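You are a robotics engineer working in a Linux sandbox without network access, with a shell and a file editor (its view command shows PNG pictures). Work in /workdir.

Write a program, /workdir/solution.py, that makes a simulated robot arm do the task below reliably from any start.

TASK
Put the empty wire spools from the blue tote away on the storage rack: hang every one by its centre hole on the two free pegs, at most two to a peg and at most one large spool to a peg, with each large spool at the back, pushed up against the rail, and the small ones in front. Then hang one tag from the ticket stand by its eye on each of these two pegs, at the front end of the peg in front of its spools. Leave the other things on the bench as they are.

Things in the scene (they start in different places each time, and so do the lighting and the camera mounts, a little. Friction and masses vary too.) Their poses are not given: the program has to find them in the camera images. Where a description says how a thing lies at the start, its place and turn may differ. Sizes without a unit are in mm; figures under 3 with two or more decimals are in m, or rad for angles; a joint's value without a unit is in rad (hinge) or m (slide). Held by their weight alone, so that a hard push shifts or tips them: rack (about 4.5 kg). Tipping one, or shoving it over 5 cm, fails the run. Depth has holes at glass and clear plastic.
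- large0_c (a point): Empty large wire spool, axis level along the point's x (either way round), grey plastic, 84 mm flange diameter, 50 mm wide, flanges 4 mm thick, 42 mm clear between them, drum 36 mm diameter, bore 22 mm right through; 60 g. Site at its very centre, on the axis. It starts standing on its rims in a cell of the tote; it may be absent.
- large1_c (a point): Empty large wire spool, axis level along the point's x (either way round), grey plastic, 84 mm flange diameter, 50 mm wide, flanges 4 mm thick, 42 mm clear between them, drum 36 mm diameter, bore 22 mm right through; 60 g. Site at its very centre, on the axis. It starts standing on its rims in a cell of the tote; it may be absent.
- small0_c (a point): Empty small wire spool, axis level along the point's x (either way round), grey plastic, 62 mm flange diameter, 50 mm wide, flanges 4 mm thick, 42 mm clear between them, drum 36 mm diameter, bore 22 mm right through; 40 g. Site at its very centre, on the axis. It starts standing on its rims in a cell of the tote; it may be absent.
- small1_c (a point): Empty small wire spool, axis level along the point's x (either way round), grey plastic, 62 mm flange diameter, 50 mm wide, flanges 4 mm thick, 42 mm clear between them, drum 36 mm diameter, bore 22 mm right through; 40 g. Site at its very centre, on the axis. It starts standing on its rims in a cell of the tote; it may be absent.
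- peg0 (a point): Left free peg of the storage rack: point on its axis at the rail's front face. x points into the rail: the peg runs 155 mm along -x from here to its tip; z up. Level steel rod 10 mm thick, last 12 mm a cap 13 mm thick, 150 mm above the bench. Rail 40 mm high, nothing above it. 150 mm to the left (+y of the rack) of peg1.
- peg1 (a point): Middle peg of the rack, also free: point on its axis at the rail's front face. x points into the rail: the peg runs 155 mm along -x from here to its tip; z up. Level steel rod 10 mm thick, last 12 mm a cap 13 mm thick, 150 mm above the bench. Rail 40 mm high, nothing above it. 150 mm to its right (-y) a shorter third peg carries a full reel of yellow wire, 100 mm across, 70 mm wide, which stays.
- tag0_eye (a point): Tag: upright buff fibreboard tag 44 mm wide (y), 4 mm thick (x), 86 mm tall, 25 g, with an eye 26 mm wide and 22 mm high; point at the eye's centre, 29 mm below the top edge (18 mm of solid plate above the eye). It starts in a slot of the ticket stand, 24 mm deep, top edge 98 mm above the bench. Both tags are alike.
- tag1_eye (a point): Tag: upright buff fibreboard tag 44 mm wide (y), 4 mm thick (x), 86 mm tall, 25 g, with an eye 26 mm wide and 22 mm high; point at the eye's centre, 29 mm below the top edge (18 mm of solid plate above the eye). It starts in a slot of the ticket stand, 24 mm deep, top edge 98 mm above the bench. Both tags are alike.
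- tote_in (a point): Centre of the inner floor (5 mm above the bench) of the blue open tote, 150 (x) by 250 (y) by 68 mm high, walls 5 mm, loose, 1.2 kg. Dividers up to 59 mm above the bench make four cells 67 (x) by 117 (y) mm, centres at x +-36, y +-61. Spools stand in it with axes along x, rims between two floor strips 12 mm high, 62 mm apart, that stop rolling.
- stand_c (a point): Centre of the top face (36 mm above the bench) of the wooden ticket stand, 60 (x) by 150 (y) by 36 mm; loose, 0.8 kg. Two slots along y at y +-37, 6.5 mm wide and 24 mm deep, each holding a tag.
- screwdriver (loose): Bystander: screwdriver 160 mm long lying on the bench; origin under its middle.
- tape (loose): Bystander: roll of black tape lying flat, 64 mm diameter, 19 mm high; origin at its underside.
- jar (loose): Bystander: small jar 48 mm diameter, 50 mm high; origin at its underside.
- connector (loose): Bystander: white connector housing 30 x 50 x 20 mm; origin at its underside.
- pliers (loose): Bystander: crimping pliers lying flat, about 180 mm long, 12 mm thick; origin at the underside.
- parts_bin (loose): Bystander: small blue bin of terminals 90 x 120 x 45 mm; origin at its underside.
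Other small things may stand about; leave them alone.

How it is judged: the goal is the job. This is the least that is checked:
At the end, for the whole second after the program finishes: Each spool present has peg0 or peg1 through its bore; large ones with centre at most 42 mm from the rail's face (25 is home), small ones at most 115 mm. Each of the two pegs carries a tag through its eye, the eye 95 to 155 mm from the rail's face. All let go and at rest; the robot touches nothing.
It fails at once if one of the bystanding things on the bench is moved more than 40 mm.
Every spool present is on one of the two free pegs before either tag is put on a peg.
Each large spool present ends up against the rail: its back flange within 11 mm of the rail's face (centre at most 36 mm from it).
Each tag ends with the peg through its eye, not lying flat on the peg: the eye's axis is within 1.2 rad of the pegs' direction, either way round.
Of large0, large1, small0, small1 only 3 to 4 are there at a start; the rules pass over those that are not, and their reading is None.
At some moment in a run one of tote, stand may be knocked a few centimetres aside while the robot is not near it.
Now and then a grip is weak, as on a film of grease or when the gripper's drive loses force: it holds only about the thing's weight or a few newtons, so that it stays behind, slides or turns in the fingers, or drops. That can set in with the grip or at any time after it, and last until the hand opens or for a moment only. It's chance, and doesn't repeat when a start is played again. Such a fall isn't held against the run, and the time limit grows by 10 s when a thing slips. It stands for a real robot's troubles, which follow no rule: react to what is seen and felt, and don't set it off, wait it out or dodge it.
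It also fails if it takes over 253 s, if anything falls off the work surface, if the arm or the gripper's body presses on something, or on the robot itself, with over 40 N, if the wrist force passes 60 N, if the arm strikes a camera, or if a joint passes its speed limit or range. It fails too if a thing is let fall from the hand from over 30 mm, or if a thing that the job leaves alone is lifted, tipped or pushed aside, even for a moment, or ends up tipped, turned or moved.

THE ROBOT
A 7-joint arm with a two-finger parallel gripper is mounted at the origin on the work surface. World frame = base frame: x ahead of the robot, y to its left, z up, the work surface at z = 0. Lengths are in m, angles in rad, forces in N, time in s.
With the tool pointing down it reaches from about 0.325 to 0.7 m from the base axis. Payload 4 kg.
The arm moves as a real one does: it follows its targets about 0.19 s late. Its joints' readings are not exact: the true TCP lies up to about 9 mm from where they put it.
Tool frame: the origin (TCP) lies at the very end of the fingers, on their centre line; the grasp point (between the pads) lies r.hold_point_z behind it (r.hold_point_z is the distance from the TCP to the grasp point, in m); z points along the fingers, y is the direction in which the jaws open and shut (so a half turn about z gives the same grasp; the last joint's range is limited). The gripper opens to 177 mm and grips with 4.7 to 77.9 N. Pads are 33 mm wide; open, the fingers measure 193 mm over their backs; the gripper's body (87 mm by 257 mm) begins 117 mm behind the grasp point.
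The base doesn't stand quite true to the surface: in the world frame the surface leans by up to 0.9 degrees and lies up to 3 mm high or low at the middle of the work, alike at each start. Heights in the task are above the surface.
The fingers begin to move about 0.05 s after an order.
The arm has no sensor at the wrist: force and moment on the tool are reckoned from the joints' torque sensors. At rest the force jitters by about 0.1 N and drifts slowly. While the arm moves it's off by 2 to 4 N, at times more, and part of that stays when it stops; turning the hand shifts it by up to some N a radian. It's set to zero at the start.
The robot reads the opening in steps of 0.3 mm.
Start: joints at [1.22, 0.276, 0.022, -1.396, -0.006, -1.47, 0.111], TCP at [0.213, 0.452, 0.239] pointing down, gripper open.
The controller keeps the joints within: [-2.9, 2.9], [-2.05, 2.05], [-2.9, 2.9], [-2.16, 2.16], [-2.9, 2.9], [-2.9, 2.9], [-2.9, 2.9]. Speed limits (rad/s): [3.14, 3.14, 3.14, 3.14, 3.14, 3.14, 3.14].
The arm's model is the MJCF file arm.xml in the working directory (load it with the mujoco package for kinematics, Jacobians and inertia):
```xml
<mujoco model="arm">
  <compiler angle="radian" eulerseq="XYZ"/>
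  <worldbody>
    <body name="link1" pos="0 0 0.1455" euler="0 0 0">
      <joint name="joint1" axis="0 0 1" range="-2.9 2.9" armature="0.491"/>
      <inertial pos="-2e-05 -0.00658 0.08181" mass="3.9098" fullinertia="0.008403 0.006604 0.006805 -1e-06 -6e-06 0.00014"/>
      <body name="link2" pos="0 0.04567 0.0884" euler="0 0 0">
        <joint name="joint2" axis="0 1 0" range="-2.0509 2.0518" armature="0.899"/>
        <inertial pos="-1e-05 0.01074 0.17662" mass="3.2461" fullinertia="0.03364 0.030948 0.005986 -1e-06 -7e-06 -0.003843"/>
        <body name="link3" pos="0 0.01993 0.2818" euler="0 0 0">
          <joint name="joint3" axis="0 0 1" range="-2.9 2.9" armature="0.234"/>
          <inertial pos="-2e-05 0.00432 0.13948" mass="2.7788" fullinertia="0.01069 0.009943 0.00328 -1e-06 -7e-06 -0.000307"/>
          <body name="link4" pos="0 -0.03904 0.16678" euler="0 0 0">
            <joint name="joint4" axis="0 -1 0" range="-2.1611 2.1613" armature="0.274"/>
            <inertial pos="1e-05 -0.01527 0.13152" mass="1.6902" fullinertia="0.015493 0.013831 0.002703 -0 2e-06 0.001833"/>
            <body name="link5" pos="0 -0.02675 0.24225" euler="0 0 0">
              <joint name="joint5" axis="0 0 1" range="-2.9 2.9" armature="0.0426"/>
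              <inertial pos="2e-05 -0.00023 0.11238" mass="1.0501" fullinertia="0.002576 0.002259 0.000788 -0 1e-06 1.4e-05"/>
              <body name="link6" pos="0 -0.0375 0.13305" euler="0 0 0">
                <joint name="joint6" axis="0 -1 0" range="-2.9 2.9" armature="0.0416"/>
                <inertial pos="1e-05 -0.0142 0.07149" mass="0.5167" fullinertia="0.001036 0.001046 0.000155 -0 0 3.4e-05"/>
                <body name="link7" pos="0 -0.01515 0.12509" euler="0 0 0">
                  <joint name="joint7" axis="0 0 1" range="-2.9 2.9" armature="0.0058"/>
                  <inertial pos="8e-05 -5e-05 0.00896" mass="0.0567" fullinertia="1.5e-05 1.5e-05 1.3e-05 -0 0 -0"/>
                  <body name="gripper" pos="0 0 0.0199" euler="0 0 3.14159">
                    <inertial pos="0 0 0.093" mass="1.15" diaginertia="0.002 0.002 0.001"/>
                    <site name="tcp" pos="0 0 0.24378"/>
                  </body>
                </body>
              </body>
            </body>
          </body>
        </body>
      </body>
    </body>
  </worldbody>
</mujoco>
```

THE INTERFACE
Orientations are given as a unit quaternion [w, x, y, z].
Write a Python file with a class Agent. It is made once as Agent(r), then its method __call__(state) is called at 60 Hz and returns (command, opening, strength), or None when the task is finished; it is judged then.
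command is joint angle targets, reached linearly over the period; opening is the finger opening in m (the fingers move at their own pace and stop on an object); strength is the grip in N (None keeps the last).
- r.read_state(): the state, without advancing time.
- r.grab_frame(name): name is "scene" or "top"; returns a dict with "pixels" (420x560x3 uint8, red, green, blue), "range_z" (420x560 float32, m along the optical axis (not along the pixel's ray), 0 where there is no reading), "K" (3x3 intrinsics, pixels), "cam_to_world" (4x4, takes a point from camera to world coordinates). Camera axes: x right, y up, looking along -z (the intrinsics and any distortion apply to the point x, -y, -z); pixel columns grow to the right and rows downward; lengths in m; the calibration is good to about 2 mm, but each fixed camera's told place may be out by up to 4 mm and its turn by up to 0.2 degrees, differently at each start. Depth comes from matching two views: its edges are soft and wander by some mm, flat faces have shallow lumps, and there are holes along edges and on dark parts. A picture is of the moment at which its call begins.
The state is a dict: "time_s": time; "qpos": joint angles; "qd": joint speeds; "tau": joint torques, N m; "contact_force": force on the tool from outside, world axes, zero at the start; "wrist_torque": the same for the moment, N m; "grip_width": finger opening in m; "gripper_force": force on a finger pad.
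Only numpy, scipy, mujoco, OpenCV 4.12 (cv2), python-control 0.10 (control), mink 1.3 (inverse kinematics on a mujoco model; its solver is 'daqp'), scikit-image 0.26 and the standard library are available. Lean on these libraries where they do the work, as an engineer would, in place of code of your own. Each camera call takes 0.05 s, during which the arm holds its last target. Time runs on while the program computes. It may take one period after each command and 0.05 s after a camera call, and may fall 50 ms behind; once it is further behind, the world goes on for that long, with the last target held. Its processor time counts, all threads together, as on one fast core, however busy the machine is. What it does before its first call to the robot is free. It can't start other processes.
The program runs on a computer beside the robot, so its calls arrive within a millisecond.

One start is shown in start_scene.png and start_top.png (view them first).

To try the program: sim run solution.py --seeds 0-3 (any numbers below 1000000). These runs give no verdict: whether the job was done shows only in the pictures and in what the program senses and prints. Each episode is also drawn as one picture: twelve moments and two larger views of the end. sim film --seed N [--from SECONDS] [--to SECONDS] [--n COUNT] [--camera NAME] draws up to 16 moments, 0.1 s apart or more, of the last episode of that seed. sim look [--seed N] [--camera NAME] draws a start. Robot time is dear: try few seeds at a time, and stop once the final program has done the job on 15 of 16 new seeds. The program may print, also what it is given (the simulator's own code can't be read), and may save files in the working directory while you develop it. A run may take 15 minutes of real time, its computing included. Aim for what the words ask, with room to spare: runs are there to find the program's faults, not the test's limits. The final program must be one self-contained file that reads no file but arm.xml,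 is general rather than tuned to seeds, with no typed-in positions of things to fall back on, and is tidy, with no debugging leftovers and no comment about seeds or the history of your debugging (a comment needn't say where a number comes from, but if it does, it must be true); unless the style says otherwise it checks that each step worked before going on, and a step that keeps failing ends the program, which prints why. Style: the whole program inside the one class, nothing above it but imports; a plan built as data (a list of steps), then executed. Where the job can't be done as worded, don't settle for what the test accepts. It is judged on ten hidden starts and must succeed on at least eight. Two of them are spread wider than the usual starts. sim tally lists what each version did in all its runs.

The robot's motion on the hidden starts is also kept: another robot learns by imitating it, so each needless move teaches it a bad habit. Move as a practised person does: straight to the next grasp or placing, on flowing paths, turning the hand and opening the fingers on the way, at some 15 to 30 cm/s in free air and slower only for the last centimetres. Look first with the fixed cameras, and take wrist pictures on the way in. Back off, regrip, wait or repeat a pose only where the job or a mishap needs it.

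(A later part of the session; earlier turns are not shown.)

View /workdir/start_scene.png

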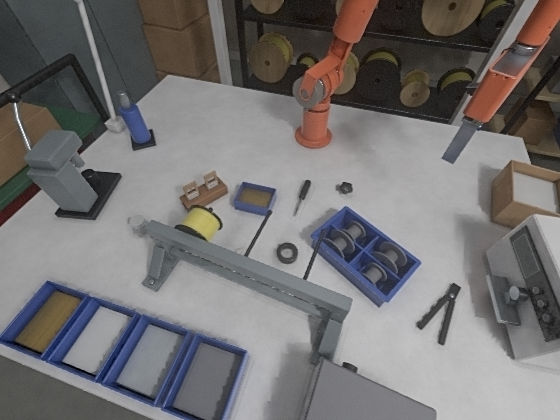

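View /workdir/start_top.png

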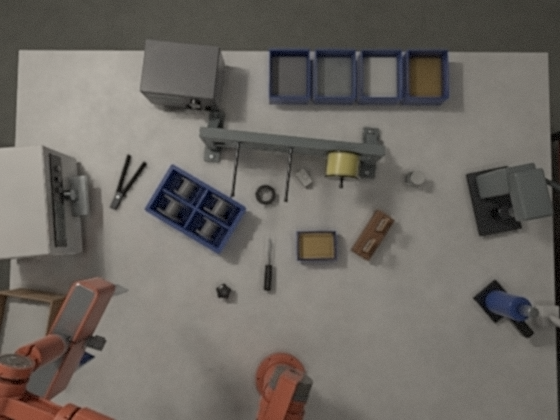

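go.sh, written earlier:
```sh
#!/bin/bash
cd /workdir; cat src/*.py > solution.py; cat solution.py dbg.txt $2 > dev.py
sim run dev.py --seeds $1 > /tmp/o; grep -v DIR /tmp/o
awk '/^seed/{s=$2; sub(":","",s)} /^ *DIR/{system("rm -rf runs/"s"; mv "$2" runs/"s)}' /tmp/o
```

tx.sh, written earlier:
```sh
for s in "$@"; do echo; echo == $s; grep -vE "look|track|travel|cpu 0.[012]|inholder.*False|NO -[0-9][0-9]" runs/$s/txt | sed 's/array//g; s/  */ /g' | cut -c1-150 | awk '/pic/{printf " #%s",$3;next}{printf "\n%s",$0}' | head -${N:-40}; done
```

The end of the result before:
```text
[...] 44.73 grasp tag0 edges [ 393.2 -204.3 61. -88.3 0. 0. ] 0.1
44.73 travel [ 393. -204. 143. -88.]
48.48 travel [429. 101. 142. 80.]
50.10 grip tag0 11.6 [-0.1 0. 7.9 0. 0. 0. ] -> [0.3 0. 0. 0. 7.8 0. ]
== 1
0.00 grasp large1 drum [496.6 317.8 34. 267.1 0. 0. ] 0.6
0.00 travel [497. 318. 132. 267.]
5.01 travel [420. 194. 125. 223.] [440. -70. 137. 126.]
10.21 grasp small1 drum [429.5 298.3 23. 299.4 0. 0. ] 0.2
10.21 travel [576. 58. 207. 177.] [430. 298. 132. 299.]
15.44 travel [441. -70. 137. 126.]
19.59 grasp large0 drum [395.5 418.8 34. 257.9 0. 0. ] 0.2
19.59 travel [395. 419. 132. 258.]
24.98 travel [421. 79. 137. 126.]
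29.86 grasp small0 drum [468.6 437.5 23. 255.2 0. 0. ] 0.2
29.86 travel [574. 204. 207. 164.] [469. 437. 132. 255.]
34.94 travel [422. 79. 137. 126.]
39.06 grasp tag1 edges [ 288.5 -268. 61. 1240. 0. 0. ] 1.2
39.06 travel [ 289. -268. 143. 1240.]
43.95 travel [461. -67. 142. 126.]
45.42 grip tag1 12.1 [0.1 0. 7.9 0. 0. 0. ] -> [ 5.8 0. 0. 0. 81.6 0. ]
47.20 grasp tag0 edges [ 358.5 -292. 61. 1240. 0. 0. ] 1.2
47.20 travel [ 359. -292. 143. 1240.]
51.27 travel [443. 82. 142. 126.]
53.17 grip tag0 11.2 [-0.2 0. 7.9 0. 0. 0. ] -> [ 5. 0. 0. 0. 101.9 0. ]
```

```bash
cd /workdir && cat solution.py
```

```bash
cd /workdir && bash tx.sh 15; cat go.sh; cat show.py; sim film --seed 15 --from 37.4 --to 38.95 --n 6
```

```text
from collections import Counter, deque
from itertools import product
from types import SimpleNamespace

import cv2
import mink
import mujoco
import numpy as np
from scipy.optimize import minimize
from scipy.spatial import KDTree
from scipy.spatial.transform import Rotation
from skimage.draw import disk


class Agent:
    """Hangs the spools from the tote on the two free pegs, then a tag in front of them on each peg.

    Poses are 4x4 matrices in the bench frame: the scene camera's world, levelled so that the bench is z = 0.
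    Known shapes, the hand's among them, are fitted to colour edges and depth. Seeing the hand and its target
    in the same picture cancels the errors of the camera mount and of the joint readings.
    Actions are generators that yield once per control period.
    """

    class Mishap(Exception):
        """A step did not work; its arguments are the thing concerned and the reason."""

    SPOOLS = ("large0", "large1", "small0", "small1")
    TAGS = ("tag0", "tag1")
    RADIUS = {"large": 0.042, "small": 0.031}
    SEAT = {"large": 0.025, "small": 0.078, "tag": 0.133}   # distance from the rail at which each kind is hung
    SEATED = {"large": (0.018, 0.032), "small": (0.065, 0.09), "tag": (0.11, 0.144)}
    PEG_Y = (0.15, 0.0)                                     # of peg0 and peg1, in the rack's frame
    PEG_HEIGHT, PEG_LENGTH = 0.15, 0.155
    PLAY = 0.006                                            # a hanging bore or eye is this far below the peg's axis
    ON_BENCH = np.array([0.01, 0.01, 0, 0, 0, 0.1])         # freedom of a thing that stands on a level surface

    PERIOD = 1 / 60
    BLEND = 30                                              # periods over which a path's corners are rounded
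    FAST, BRISK, SLOW, CREEP, TURN_RATE = 0.27, 0.17, 0.06, 0.014, 1.5
    GRIP, SLACK = 30.0, 0.02                                # grip force; opening beyond a thing's width
    TOUCH, BUMP = 3.3, 6.0                                  # force of a contact that is sought, and of one that is not
    UP = np.array([0, 0, 1.0])
    ATTEMPTS = 6
    AIMS = 0.003 * np.array([(0, 0, 0), (0, 0, 0), (0, 0, -1), (0, 0, 1), (0, 1, 0), (0, -1, 0)])   # after each miss

    def __init__(self, r):
        cv2.setNumThreads(1)
        self.r = r
        self.build_world()
        self.build_arm()
        self.camera_fix = {"scene": np.eye(4), "top": np.eye(4)}
        self.focal_fix = {"scene": 1.0, "top": 1.0}
        self.holder = {}            # where each thing is: "tote", "stand", "hand", "rack", "loose" or "lost"
        self.home, self.peg, self.misses = {}, {}, Counter()
        self.held, self.in_hand, self.held_width, self.grip_in_doubt = None, None, 0.0, False
        self.state = r.read_state()
        self.target = self.state["qpos"].copy()
        self.opening, self.strength = self.state["grip_width"], self.GRIP
        self.job = self.execute()

    def __call__(self, state):
        self.state = state
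        self.forces.append(state["contact_force"])
        if next(self.job, "finished") == "finished":
            return None
        self.advance()
        return self.target, self.opening, self.strength

    # ------------------------------------------------------------------ the plan

    def make_plan(self):
        """Steps as (action, thing). peg1 is filled first, from the cells nearest peg0, to keep the hand's way free."""
        peg0 = self.apply(self.at["rack"], (-self.PEG_LENGTH / 2, self.PEG_Y[0], 0))
        spools = sorted((name for name in self.SPOOLS if name in self.holder),
                        key=lambda name: np.linalg.norm(self.at[name][:3, 3] - peg0))
        tags = sorted(self.TAGS, key=lambda name: np.linalg.norm(self.at[name][:3, 3] - peg0))
        for kind in self.SEAT:
            self.peg.update(zip((name for name in spools + tags if name[:-1] == kind), (1, 0)))
        spools.sort(key=lambda name: (-self.peg[name], self.SEAT[name[:-1]]))
        plan = [step for name in spools for step in self.steps_for(name)]
        plan += [(self.confirm, name) for name in spools]
        plan += [step for name in tags for step in self.steps_for(name)]
        return plan + [(self.stand_clear, None)] + [(self.confirm, name) for name in spools + tags]

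    def steps_for(self, name):
        return [(action, name) for action in (self.pick, self.thread, self.release, self.confirm)]

    def execute(self):
        try:
            self.survey()
        except self.Mishap as mishap:
            print("Cannot start: {}: {}".format(*mishap.args))
            return
        plan, failures = self.make_plan(), Counter()
        while plan:
            action, name = plan[0]
            try:
                yield from action(name) or ()
                plan.pop(0)
            except self.Mishap as mishap:
                reason = "{}: {}".format(*mishap.args)
                failures[name] += 1
                if failures[name] >= self.ATTEMPTS:
                    print(f"Giving up after {self.ATTEMPTS} attempts: {reason}")
                    return
                print(f"{self.state['time_s']:.1f} s: {reason}; trying again")
                while plan and plan[0][1] == name:
                    plan.pop(0)
                plan = [(self.recover, name)] + self.steps_for(name) + (plan or [(self.stand_clear, None)])
        print("All spools and both tags are seen hanging on their pegs.")

    # ------------------------------------------------------------------ geometry

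    @staticmethod
    def pose(p=(0, 0, 0), yaw=0.0, pitch=0.0, roll=0.0):
        T = np.eye(4)
        T[:3, :3] = Rotation.from_euler("ZYX", [yaw, pitch, roll]).as_matrix()
        T[:3, 3] = p
        return T

    @staticmethod
    def apply(T, points):
        return np.asarray(points) @ T[:3, :3].T + T[:3, 3]

    @staticmethod
    def shifted(T, shift, turn=None):
        """T moved by a shift and turned about its own origin, both in bench axes."""
        T = T.copy()
        T[:3, 3] += shift
        if turn is not None:
            T[:3, :3] = Rotation.from_rotvec(turn).as_matrix() @ T[:3, :3]
        return T

    @staticmethod
    def gap(A, B):
        """Shift and turn that take pose A to pose B."""
        return np.r_[B[:3, 3] - A[:3, 3], Rotation.from_matrix(B[:3, :3] @ A[:3, :3].T).as_rotvec()]

    def shapes(self):
        """Parts of every modelled body in mm: ("box", centre, half sizes) or (axis, centre, (radius, half length)).

        The rack's origin is on the bench below the root of peg1. The hand's is the TCP, with z up the fingers."""
        def spool(radius):
            return [("x", (-23, 0, 0), (radius, 2)), ("x", (23, 0, 0), (radius, 2)), ("x", (0, 0, 0), (18, 21))]

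        tag = [("box", (0, 0, 20), (2, 22, 9)), ("box", (0, 0, -34), (2, 22, 23)),
               ("box", (0, -17.5, 0), (2, 4.5, 11)), ("box", (0, 17.5, 0), (2, 4.5, 11))]
        rack = [("box", (15, 0, 150), (15, 260, 20))]
        for y in (0, 150):
            rack += [("x", (-71.5, y, 150), (5, 71.5)), ("x", (-149, y, 150), (6.5, 6))]
        tote = [("box", (0, 0, 2.5), (75, 125, 2.5)), ("box", (0, 0, 30), (2.5, 120, 29)),
                ("box", (0, 0, 30), (70, 2.5, 29))]
        hand = [("box", (0, 0, 195.5), (26.3, 117.3, 48.3)), ("box", (0, 0, 195.5), (16.3, 127.3, 48.3))]
        for s in (-1, 1):
            tote += [("box", (72.5 * s, 0, 34), (2.5, 125, 34)), ("box", (0, 122.5 * s, 34), (75, 2.5, 34)),
                     ("box", (78 * s, 0, 65), (3, 131, 3)), ("box", (0, 128 * s, 65), (81, 3, 3)),
                     ("box", (0, 26 * s, 11), (70, 4, 6)), ("box", (0, 96 * s, 11), (70, 4, 6))]
            hand += [("z", (16.3 * s, y, 195.5), (10, 48.3)) for y in (-117.3, 117.3)]
        finger = [("box", (0, 0, 68), (16.5, 4, 68))]
        return {"rack": rack, "reel": [("x", (-37, -150, 144), (50, 36))], "tote": tote,
                "stand": [("box", (0, 0, 18), (30, 75, 18))], "tag0": tag, "tag1": tag,
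                "large0": spool(42), "large1": spool(42), "small0": spool(31), "small1": spool(31),
                "hand": hand, "finger0": finger, "finger1": finger,
                "fittings": [("box", (-44, 0, 148), (18, 17, 19.5)), ("box", (0, 0, 140), (19, 70, 7)),
                             ("z", (0, 0, 315), (26, 70))]}

    @staticmethod
    def creases(kind, centre, size):
        """Samples along a part's edges: rows of point, tangent and the two adjoining face normals."""
        if kind == "box":
            ring, half = np.array([(1, 1, 0), (-1, 1, 0), (-1, -1, 0), (1, -1, 0)]) * size, size[2]
        else:
            angle = np.linspace(0, 2 * np.pi, 48, endpoint=False)
            ring, half = size[0] * np.c_[np.cos(angle), np.sin(angle), 0 * angle], size[1]
        up = np.array([0, 0, 1.0])
        sides = np.roll(ring, -1, 0) - ring
        normals = np.cross(sides, up) / np.linalg.norm(sides, axis=1)[:, None]
        rows = []
        for i, (corner, side, normal) in enumerate(zip(ring, sides, normals)):
            for start, run, other in ((corner + half * up, side, up), (corner - half * up, side, -up),
                                      (corner - half * up, 2 * half * up, normals[i - 1])):
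                length = np.linalg.norm(run)
                count = max(1, round(length / 0.005))
                rows += [(start + run * (k + 0.5) / count, run / length, normal, other) for k in range(count)]
        rows = np.roll(rows, 1 if kind == "x" else 0, axis=2)
        rows[:, 0] += centre
        return rows

    def build_world(self):
        """A MuJoCo model of the known shapes, used for ray casting and for clearances."""
        self.parts = {name: [(kind, np.array(centre) / 1000, np.array(size) / 1000) for kind, centre, size in parts]
                      for name, parts in self.shapes().items()}
        self.edges = {name: np.concatenate([self.creases(*part) for part in parts])
                      for name, parts in self.parts.items()}
        self.sparse = {name: self.thin(edges[:, 0], 0.008) for name, edges in self.edges.items()}
        spec = mujoco.MjSpec()
        spec.worldbody.add_geom(type=mujoco.mjtGeom.mjGEOM_BOX, size=[3, 3, 0.05], pos=[0, 0, -0.05])
        for name, parts in self.parts.items():
            body = spec.worldbody.add_body(name=name, mocap=True)
            for kind, centre, size in parts:
                body.add_geom(type=mujoco.mjtGeom.mjGEOM_BOX if kind == "box" else mujoco.mjtGeom.mjGEOM_CYLINDER,
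                              pos=centre, size=np.resize(size, 3), quat=[1, 0, float(kind == "x"), 0])
        self.world = spec.compile()
        self.world_data = mujoco.MjData(self.world)
        self.at = {}
        for name in self.parts:
            self.put(name, None)

    def put(self, name, T):
        """Record a body's pose; None takes it out of the model."""
        self.at[name] = T
        T = self.pose((0, 0, -5)) if T is None else T
        index = self.world.body(name).mocapid[0]
        self.world_data.mocap_pos[index] = T[:3, 3]
        mujoco.mju_mat2Quat(self.world_data.mocap_quat[index], T[:3, :3].ravel())
        mujoco.mj_kinematics(self.world, self.world_data)

    def put_hand(self, T, opening):
        self.put("hand", T)
        self.put("fittings", T)
        for name, side in (("finger0", -1), ("finger1", 1)):
            self.put(name, self.shifted(T, T[:3, 1] * side * (opening / 2 + 0.004)))

    @staticmethod
    def distance(parts, poses, points):
        """Distance of each point from a shape (negative inside), for one pose or a stack of them."""
        local = ((points - poses[..., None, :3, 3]) @ poses[..., :3, :3]).astype(np.float32)
        local, nearest = np.moveaxis(local, -1, 0).copy(), np.inf
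        for kind, centre, size in parts:
            x, y, z = (np.abs(local[i] - float(centre[i])) for i in range(3))
            size = size.tolist()
            if kind == "box":
                beyond = np.array([x - size[0], y - size[1], z - size[2]])
            else:
                x, z = (z, x) if kind == "x" else (x, z)
                beyond = np.array([np.sqrt(x * x + y * y) - size[0], z - size[1]])
            nearest = np.minimum(nearest, np.sqrt((beyond.clip(0) ** 2).sum(0)) + beyond.max(0).clip(None, 0))
        return nearest

    # ------------------------------------------------------------------ pictures and model fitting

    def picture(self, camera):
        """A frame whose camera pose is given in the bench frame."""
        raw = self.r.grab_frame(camera)
        depth = np.where(raw["range_z"] > 0, raw["range_z"], np.nan).astype(np.float32)
        return SimpleNamespace(camera=camera, rgb=raw["pixels"].astype(np.float32), depth=depth,
                               K=raw["K"] * (self.focal_fix[camera], 1, 1), points=None, earlier=None, buff=None,
                               T=self.camera_fix[camera] @ raw["cam_to_world"] @ np.diag([1.0, -1, -1, 1]))

    @staticmethod
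    def project(view, points):
        local = (points - view.T[:3, 3]) @ view.T[:3, :3]
        return local[..., :2] / local[..., 2:] * view.K[0, 0] + view.K[:2, 2], local[..., 2]

    @staticmethod
    def rays(view, pixels):
        """Ray directions, scaled to unit depth."""
        return np.c_[(pixels - view.K[:2, 2]) / view.K[0, 0], np.ones(len(pixels))] @ view.T[:3, :3].T

    @staticmethod
    def sample(image, pixels):
        return cv2.remap(image, pixels.astype(np.float32), None, cv2.INTER_LINEAR, borderMode=cv2.BORDER_REPLICATE)

    def cloud(self, views):
        """Points and colours of all depth readings."""
        for view in views:
            if view.points is None:
                rows, cols = np.nonzero(view.depth < 1.7)
                view.points = view.T[:3, 3] + self.rays(view, np.c_[cols, rows]) * view.depth[rows, cols, None]
                view.colours = view.rgb[rows, cols]
                nearest = cv2.erode(np.nan_to_num(view.depth, nan=9), np.ones((5, 5)))
                view.firm = (view.depth - nearest)[rows, cols] < 0.03
        return np.vstack([view.points for view in views]), np.vstack([view.colours for view in views])

    def cast(self, view, pixels):
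        """Depth, body and surface normal that the model predicts at the pixels."""
        rays, count = self.rays(view, pixels), len(pixels)
        length = np.linalg.norm(rays, axis=1)
        geom, distance, normal = np.zeros(count, np.int32), np.zeros(count), np.zeros(3 * count)
        if count:
            mujoco.mj_multiRay(self.world, self.world_data, view.T[:3, 3].copy(), (rays / length[:, None]).ravel(),
                               None, True, -1, geom, distance, normal, count, 10.0)
        return np.where(geom < 0, 3.0, distance / length), self.world.geom_bodyid[geom.clip(0)], normal.reshape(-1, 3)

    def outline(self, name, view):
        """Points on a body's visible outline, and the outline's outward direction in the picture."""
        T, body = self.at[name], self.world.body(name).id
        edges = (self.edges[name].reshape(-1, 3) @ T[:3, :3].T).reshape(-1, 4, 3)
< truncated lines 289-942 >
...roll), self.pose((0, 0, depth)), 0.036
                if axis[2] > 0.5:
                    for roll, lean, turn in product(np.arange(32) * np.pi / 16, (0.6, 0.8, 1.05), (np.eye(4), half_turn)):
                        in_hand = turn @ self.pose((0, 0, 0.008), pitch=lean - np.pi / 2) @ self.pose((-0.023, 0, 0))
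                        yield 3 + 4 * abs(lean - 0.8), "rim", level @ self.pose(roll=roll), in_hand, 2 * self.RADIUS[name[:-1]]

    def fingertips(self):
        return np.array(list(product((-0.0165, 0.0165), (-self.opening / 2, self.opening / 2), (0,))))

    def crowding(self, hand, points):
        """A penalty for how near the hand comes to the points on its way in to a pose."""
        approach = [hand @ self.pose((0, 0, rise)) for rise in (0, 0.03, 0.06, 0.09)]
        return (1000 * max(0, 0.008 - self.clearance(approach, points[points[:, 2] > 0.1]).min())
                + 3000 * max(0, 0.003 - self.clearance(approach, points).min()))

    def choose_grasp(self, name):
        """The reachable grasp with the least turning and tilting among those that leave the hand room."""
        points, options = self.obstacles(name), []
        points = points[np.linalg.norm(points[:, :2] - self.at[name][:2, 3], axis=1) < 0.4]
        for cost, style, T, in_hand, width in self.grasps(name):
            hand = T @ np.linalg.inv(in_hand)
            if hand[2, 2] > 0.5:
                yaw = self.coordinates(hand)[3]
                cost += 0.5 * (abs(yaw - self.lead[3]) + abs(yaw)) + 3 * np.arccos(min(hand[2, 2], 1))
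                options.append(SimpleNamespace(cost=cost, style=style, hand=hand, in_hand=in_hand, width=width))
        best, bound = None, 18
        for grasp in sorted(options, key=lambda option: option.cost):
            if grasp.cost >= bound:
                break
            for slack, penalty in ((self.SLACK, 0), (self.SLACK / 2, 3)):
                self.opening = grasp.width + slack
                if grasp.cost + penalty < bound:
                    cost = grasp.cost + penalty + self.crowding(grasp.hand, points)
                    if cost < bound and self.reachable(grasp.hand):
                        best, bound, grasp.opening = grasp, cost, self.opening
        if best is None:
            raise self.Mishap(name, "no room to grasp it")
        self.opening = best.opening
        return best

    # ------------------------------------------------------------------ actions

    def pick(self, name):
        """Get a thing into the hand, held so that it can be threaded."""
        for _ in range(2):
            if self.held:
                return
            grasp = yield from self.reach_for(name)
            yield from self.take(name, grasp)
            if grasp.style in ("rim", "end"):
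                yield from self.put_down(name)
                yield from self.recover(name)
        if not self.held:
            raise self.Mishap(name, "does not come to lie so that it can be taken for hanging")

    def reach_for(self, name):
        """Bring the open fingers around a thing, aiming by a picture taken on the way in."""
        self.track(name)
        for _ in range(3):
            grasp, planned = self.choose_grasp(name), self.at[name]
            above = max(0.102 - grasp.hand[2, 3], 0.052 if name in self.TAGS else 0.068)
            self.travel(grasp.hand @ self.pose((0, 0, above + 0.03)))
            self.go(grasp.hand @ self.pose((0, 0, above)), self.SLOW)
            yield from self.follow()
            self.look()
            self.track(name)
            if np.linalg.norm(self.gap(planned, self.at[name])[:3]) < 0.008:
                break
        else:
            raise self.Mishap(name, "keeps moving")
        grasp.hand = hand = self.at[name] @ np.linalg.inv(planned) @ grasp.hand
        lift = max(0, 0.006 - self.apply(hand, self.fingertips())[:, 2].min())
        speed = self.SLOW * (0.7 if self.holder[name] == "loose" else 1)
        self.go(hand @ self.pose((0, 0, above - 0.003)), self.SLOW)
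        self.go(hand @ self.pose((0, 0, 0.038)), 0.9 * speed)
        self.go(self.shifted(hand, (0, 0, lift)), 1.25 * speed)
        if (yield from self.follow(None if lift else 0.1, -hand[:3, 2])):
            self.go(hand @ self.pose((0, 0, above)), self.BRISK)
            raise self.Mishap(name, "the fingers met something on the way in")
        if lift:
            self.go(self.shifted(hand, (0, 0, lift - 0.012)), 0.6 * self.CREEP)
            yield from self.follow(0.1, -self.UP, self.TOUCH)
            self.go(self.shifted(self.hand_pose(), (0, 0, 0.0012)), self.CREEP)
            yield from self.follow(0)
        return grasp

    def take(self, name, grasp):
        """Close on a thing and start lifting it; if the pads go slack while it is still in place, grip it afresh."""
        holder, on_peg = self.holder[name], self.threaded(name)
        hand = self.pose(self.lead[:3], *self.lead[3:])
        self.strength = self.GRIP / 2 if grasp.style in ("label", "end") else self.GRIP
        for _ in range(3):
            yield from self.close(name, grasp.width)
            shortfall = self.apply(np.linalg.inv(self.hand_pose()), grasp.hand[:3, 3])
            self.in_hand = self.shifted(grasp.in_hand, shortfall * (1, 0, 1))
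            if not on_peg:
                self.go(self.shifted(hand, (0, 0, 0.05 if name in self.TAGS else 0.085)), self.BRISK)
            while self.route and self.state["gripper_force"] > 4:
                yield
            if self.state["gripper_force"] > 4:
                self.held, self.holder[name], self.grip_in_doubt = name, "hand", holder == "loose"
                return
            print(f"{self.state['time_s']:.1f} s: {name}: the grip went slack; gripping again")
            self.halt()
            self.go(hand, 0.7 * self.SLOW)
            yield from self.follow(0.1, -self.UP)
            yield from self.open()
        raise self.Mishap(name, "the grip stays slack")

    def close(self, name, width):
        self.opening = 0.0
        widths = deque(maxlen=6)
        for _ in self.wait(1.5):
            yield
            widths.append(self.state["grip_width"])
            if len(widths) == 6 and np.ptp(widths) < 0.0004 and widths[-1] < width + self.SLACK / 2:
                break
        self.held_width = width
        if not max(width - 0.004, 0.0012) < widths[-1] < width + 0.004:
            raise self.Mishap(name, f"the fingers closed to {1000 * widths[-1]:.0f} mm")

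    def open(self):
        self.held, self.opening = None, self.held_width + self.SLACK
        yield from self.wait(0.22)

    def thread(self, name):
        """Carry the thing to its peg's tip, line it up by sight and slide it to its seat."""
        def hand_at(distance, drop=0.0):
            lean = np.clip(-self.in_hand[2, 0], -0.2, 0.2) if kind == "tag" else 0
            aim = self.AIMS[self.misses[name] % len(self.AIMS)]
            return self.on_peg(name, distance, drop) @ self.pose(aim, pitch=lean) @ np.linalg.inv(self.in_hand)

        kind, inward, drop = name[:-1], self.at["rack"][:3, 0], self.PLAY - 0.002
        tip, seat = self.PEG_LENGTH + (0.004 if kind == "tag" else 0.025), self.SEAT[kind]
        if not self.threaded(name):
            if self.needs_righting():
                yield from self.right_tag(name)
            self.travel(hand_at(tip + 0.044))
            self.go(hand_at(tip + 0.016), self.SLOW)
            yield from self.follow()
            if self.measure_grip(name) < (-1 if self.by_faces() else 3):
                self.grip_in_doubt = True
                raise self.Mishap(name, "not seen clearly in the fingers")
            if not self.reachable(hand_at(tip + 0.012)) or self.in_hand[2, 2] < 0.8 or self.needs_righting():
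                raise self.Mishap(name, "turned too far in the fingers")
            self.go(hand_at(tip + 0.012), self.SLOW)
            self.go(hand_at(tip - 0.018), 0.7 * self.SLOW)
            if kind != "tag":
                self.go(hand_at(tip - 0.066), 2 * self.SLOW)
        self.go(hand_at(seat + 0.004 * (kind == "large"), drop), self.SLOW * (0.7 if kind == "tag" else 2))
        missed = yield from self.follow(None if kind == "large" else 0.05, inward)
        if kind == "large" and not missed:
            self.go(hand_at(seat - 0.008, drop), self.CREEP)
            yield from self.follow(0.1, inward, self.TOUCH)
        self.put(name, self.hand_pose() @ self.in_hand)
        if self.grip_in_doubt and not missed:
            self.measure_grip(name)
        if (self.threaded(name) or np.inf) > seat + 0.007:
            self.grip_in_doubt = True
            self.misses[name] += 1
            back = max(tip + 0.03 + self.apply(np.linalg.inv(self.at["rack"]), self.at[name][:3, 3])[0], 0.02)
            self.go(self.shifted(self.hand_pose(), -back * inward), self.SLOW)
            self.put(name, self.shifted(self.at[name], -back * inward))
            raise self.Mishap(name, "did not go onto the peg")

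    def release(self, name):
        """Let go, and start upward with the fingers midway between the flanges."""
        self.holder[name] = "rack"
        yield from self.open()
        self.look()
        hand = self.hand_pose()
        if name[:-1] == "large":
            seat = self.on_peg(name, self.SEAT["large"])
            hand = self.shifted(hand, seat[:3, 0] * np.clip(self.apply(np.linalg.inv(hand), seat[:3, 3])[0], -0.004, 0))
            self.go(hand, self.SLOW)
        self.go(hand @ self.pose((0, 0, 0.07)), self.BRISK)

    def confirm(self, name):
        """Check in the latest picture, or failing that in a new one, that a thing hangs where it belongs."""
        seat, (nearest, farthest) = self.SEAT[name[:-1]], self.SEATED[name[:-1]]
        for retake in (False, True):
            if retake:
                yield from self.stand_clear(name)
            if nearest < (self.seen_on_peg(name, seat + np.array([-0.004, 0, 0.004])) or 0) < farthest:
                return
        raise self.Mishap(name, "not seen in its place on the peg")

    def stand_clear(self, _):
        yield from self.follow(0.2)
        self.look()
        self.follow_holder("tote")
        self.follow_holder("stand")

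    # ------------------------------------------------------------------ recovery

    def recover(self, name):
        """After a mishap: keep a thing that is held well enough, else find out where it is now."""
        if self.held:
            if self.in_hand[2, 2] > 0.89 or self.needs_righting():
                return
            yield from self.put_down(name)
        yield from self.open()
        self.holder[name] = "lost"
        self.put(name, None)
        hand = self.pose(self.lead[:3], *self.lead[3:])
        if not self.route:
            self.go(hand @ self.pose((0, 0, np.clip(0.2 - hand[2, 3], 0, 0.09))), self.BRISK)
        yield from self.stand_clear(name)
        if name in self.home and self.seen_in_holder(name, self.home[name]):
            self.holder[name] = self.home[name][0]
            return
        if self.seen_on_peg(name, np.arange(self.SEATED[name[:-1]][0], self.PEG_LENGTH, 0.005)):
            self.holder[name] = "rack"
            return
        bearing = np.arctan2(hand[1, 3], hand[0, 3])
        for swing in (-np.copysign(0.8, bearing), np.copysign(0.8, bearing)):
            self.put(name, None)
            self.travel(self.pose(yaw=np.clip(bearing + swing, -0.8, 1.2)) @ self.pose((0.38, 0, 0.22)))
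            yield from self.stand_clear(name)
            if self.seen_loose(name, [self.view, self.picture("top")]):
                self.holder[name] = "loose"
                return
        raise self.Mishap(name, "cannot be found")

    def put_down(self, name):
        """Put the held spool down on its rims, or lay the held tag down, at the nearest free spot of the bench."""
        points, here = self.obstacles(), self.lead[:2]
        spots = here + np.array(list(product(np.arange(-0.3, 0.31, 0.02), repeat=2)))
        spots = spots[(np.abs(np.hypot(*spots.T) - 0.45) < 0.13) & (spots[:, 0] > 0.15)]
        room, headroom = (KDTree(points[points[:, 2] >= height, :2]).query(spots)[0] for height in (0, 0.1))
        spots = sorted(spots[(room > 0.075) & (headroom > 0.15)], key=lambda spot: np.linalg.norm(spot - here))
        self.opening = self.held_width + self.SLACK
        pitch = np.arctan2(self.in_hand[0, 2], self.in_hand[2, 2])
        pitch = np.copysign(min(abs(pitch) + 0.8, np.pi / 2), pitch) if name in self.TAGS else 0
        hand = self.pose(pitch=pitch) @ np.linalg.inv(self.in_hand)
        lowest = self.apply(hand, np.vstack([self.fingertips(), self.apply(self.in_hand, self.sparse[name])]))[:, 2].min()
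        hands = (self.pose((*spot, -lowest), yaw) @ hand for spot in spots[:60:3] for yaw in np.arange(16) * np.pi / 8)
        hands = sorted(hands, key=lambda T: np.linalg.norm((self.coordinates(T) - self.lead)[:4] * (1, 1, 0, 0.1)))
        hand = next((T for T in hands if T[2, 2] > 0.5 and not self.crowding(T, points) and self.reachable(T)), None)
        self.opening = 0.0
        if hand is None:
            raise self.Mishap(name, "no room to put it down")
        self.travel(self.shifted(hand, (0, 0, 0.06)))
        self.go(self.shifted(hand, (0, 0, 0.01)), self.SLOW)
        yield from self.follow()
        self.go(self.shifted(hand, (0, 0, -0.008)), self.CREEP)
        yield from self.follow(0.1, -self.UP, self.TOUCH)
        yield from self.open()

    def pivot(self):
        """Where along the held tag, measured from its eye, the pads have it."""
        spine = np.arange(-0.057, 0.029, 0.001)
        x, _, z = self.apply(self.in_hand, spine[:, None] * self.UP).T
        return np.average(spine, weights=1e-6 + ((np.abs(x) < 0.0165) & (z > -0.001)))

    def needs_righting(self):
        return self.held in self.TAGS and self.in_hand[0, 2] > 0.45 and self.pivot() < -0.002

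    def right_tag(self, name):
        """Turn upright a tag whose top sticks out ahead of the fingers: ease the grip and push the top on the peg's tip."""
        along = self.pivot()
        pivot = self.apply(self.in_hand, along * self.UP)

        def hand_at(angle, gap=0.0):
            contact = pivot + self.apply(self.pose(pitch=angle), (0.002 + gap, 0, 0.019 - along))
            return self.on_peg(name, self.PEG_LENGTH, -0.0065) @ self.pose(-contact)

        start = min(np.arctan2(self.in_hand[0, 2], self.in_hand[2, 2]), np.pi / 2)
        self.travel(hand_at(start, 0.05))
        self.go(hand_at(start, 0.01), self.SLOW)
        yield from self.follow()
        self.strength = self.GRIP / 4
        for angle in np.linspace(start, 0, 12):
            self.go(hand_at(angle), 0.7 * self.SLOW)
        yield from self.follow(0.1, self.at["rack"][:3, 0], 2 * self.BUMP)
        self.strength, self.grip_in_doubt = self.GRIP, True
        self.in_hand = self.pose(pivot - along * self.UP)
        self.go(hand_at(0, 0.03), self.BRISK)
```

```text

== 15

0.00 halt
0.00 grasp large1 drum [ 429.7 243.4 34. -100.1 0. 0. ] 0.7
0.00 cpu 0.909 #0 #1 #2
6.48 grip large1 33.7 [ 0.2 0. 12.8 0. 0. 0. ] -> [0. 0. 0. 0. 0. 0.] #3
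9.37 halt
9.58 confirm large1 [-25.2 0.4 -5.9 -0. 2.6 -4.3] ok 16.9
9.58 grasp small1 drum [ 503.9 234.4 28.1 -97.9 0. -150. ] 1.0 #4 #5
15.97 grip small1 18.6 [-0.3 0. 7.8 0. 0. 0. ] -> [0. 0. 0. 0. 0. 0.] #6
18.27 confirm small1 [-80. 0.2 -7.1 -0. 10.2 3.5] ok 9.3
18.27 grasp large0 drum [ 448.7 364.5 34. -109.8 0. 0. ] 0.1 #7 #8
24.30 grip large0 37.0 [ 0.3 0. 12.8 0. 0. 0. ] -> [0. 0. 0. 0. 0. 0.] #9
27.13 halt
27.35 confirm large0 [-26.6 0.4 -5.7 -0. 9. -4. ] ok 20.2
27.35 grasp small0 drum [522.1 357.1 23. -79.1 0. 0. ] 0.0 #10 #11
33.15 grip small0 21.6 [ 0.2 0. 12.8 0. 0. 0. ] -> [0. 0. 0. 0. 0. 0.] #12
35.45 confirm small0 [-79.4 0.6 -6.9 -0. 1.5 -3.4] ok 9.8
35.45 confirm large1 [-25.4 0.3 -6.1 0. 10.7 -10.1] ok 23.7
35.45 confirm small1 [-80.3 -1. -6.6 -0. 8.3 2.9] ok 10.9
35.45 confirm large0 [-27. 0.4 -6.3 -0. 14.3 -9. ] ok 22.8
35.45 confirm small0 [-79.4 0.6 -6.9 0. 2.5 -3.4] ok 9.8
35.45 grasp tag1 faces [ 551. -463.2 83. 1477.2 0. 0. ] 8.5
35.45 cpu 0.324 #13 #14#!/bin/bash
cd /workdir; cat src/*.py > solution.py; cat solution.py dbg.txt $2 > dev.py
sim run dev.py --seeds $1 > /tmp/o; grep -v DIR /tmp/o
awk '/^seed/{s=$2; sub(":","",s)} /^ *DIR/{system("rm -rf runs/"s"; mv "$2" runs/"s)}' /tmp/o
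import sys,glob
from v import *
from types import SimpleNamespace as NS
from solution import Agent
class FR:
    def read_state(s):return dict(qpos=np.zeros(7),grip_width=.1)
a=Agent(FR())
def ld(s,i):
    d=pickle.load(open(f'runs/{s}/{int(i):02d}.pkl','rb'));v=NS(**d);v.rgb=v.rgb.astype(np.float32)
    for n,T in v.at.items():
        if n in a.parts:a.put(n,T)
    a.state=v.st;a.holder=v.holder;a.view=v;return v
def log(s):return np.fromfile(f'runs/{s}/log').reshape(-1,26)
def draw(v,c,h,z,txt=''):
    im,A=crop(np.clip(v.rgb[...,::-1]*1.2,0,255).astype(np.uint8),a.project(v,np.array(c))[0],h,z)
    for n in a.SPOOLS+a.TAGS+('tote','stand','hand'):
        if a.at[n] is not None:
            for u in a.project(v,a.outline(n,v)[0])[0]: cv2.circle(im,(A@np.r_[u,1]).round().astype(int),1 if z>2 else 0,(0,255,0),-1)
    cv2.putText(im,txt+' %.1f'%v.st['time_s'],(5,20),0,.6,(0,255,255),2);return im
def sheet(ims,f='pics/d.png'):
    k=min(4,len(ims));ims=ims+[ims[0]*0]*(-len(ims)%k);cv2.imwrite(f,np.vstack([np.hstack(ims[i:i+k]) for i in range(0,len(ims),k)]))
if __name__=='__main__':
    z=int(sys.argv[1]);ims=[]
    for arg in sys.argv[2:]:
        s,l=arg.split(':')
        for i in l.split(','):
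            v=ld(s,i);ims.append(draw(v,a.at['hand'][:3,3]-(0,0,.05*(z<4)),240//z,z,f'{s}:{i}'))
    sheet(ims)
def events(s,key):
    out=[];pend=[]
    for l in open(f'runs/{s}/txt'):
        w=l.split()
        if w[1]==key:pend.append(w[2])
        if w[1]=='pic':out+=[(n,int(w[2])) for n in pend];pend=[]
    return out
picture: /workdir/pics/part_1_15.png
```

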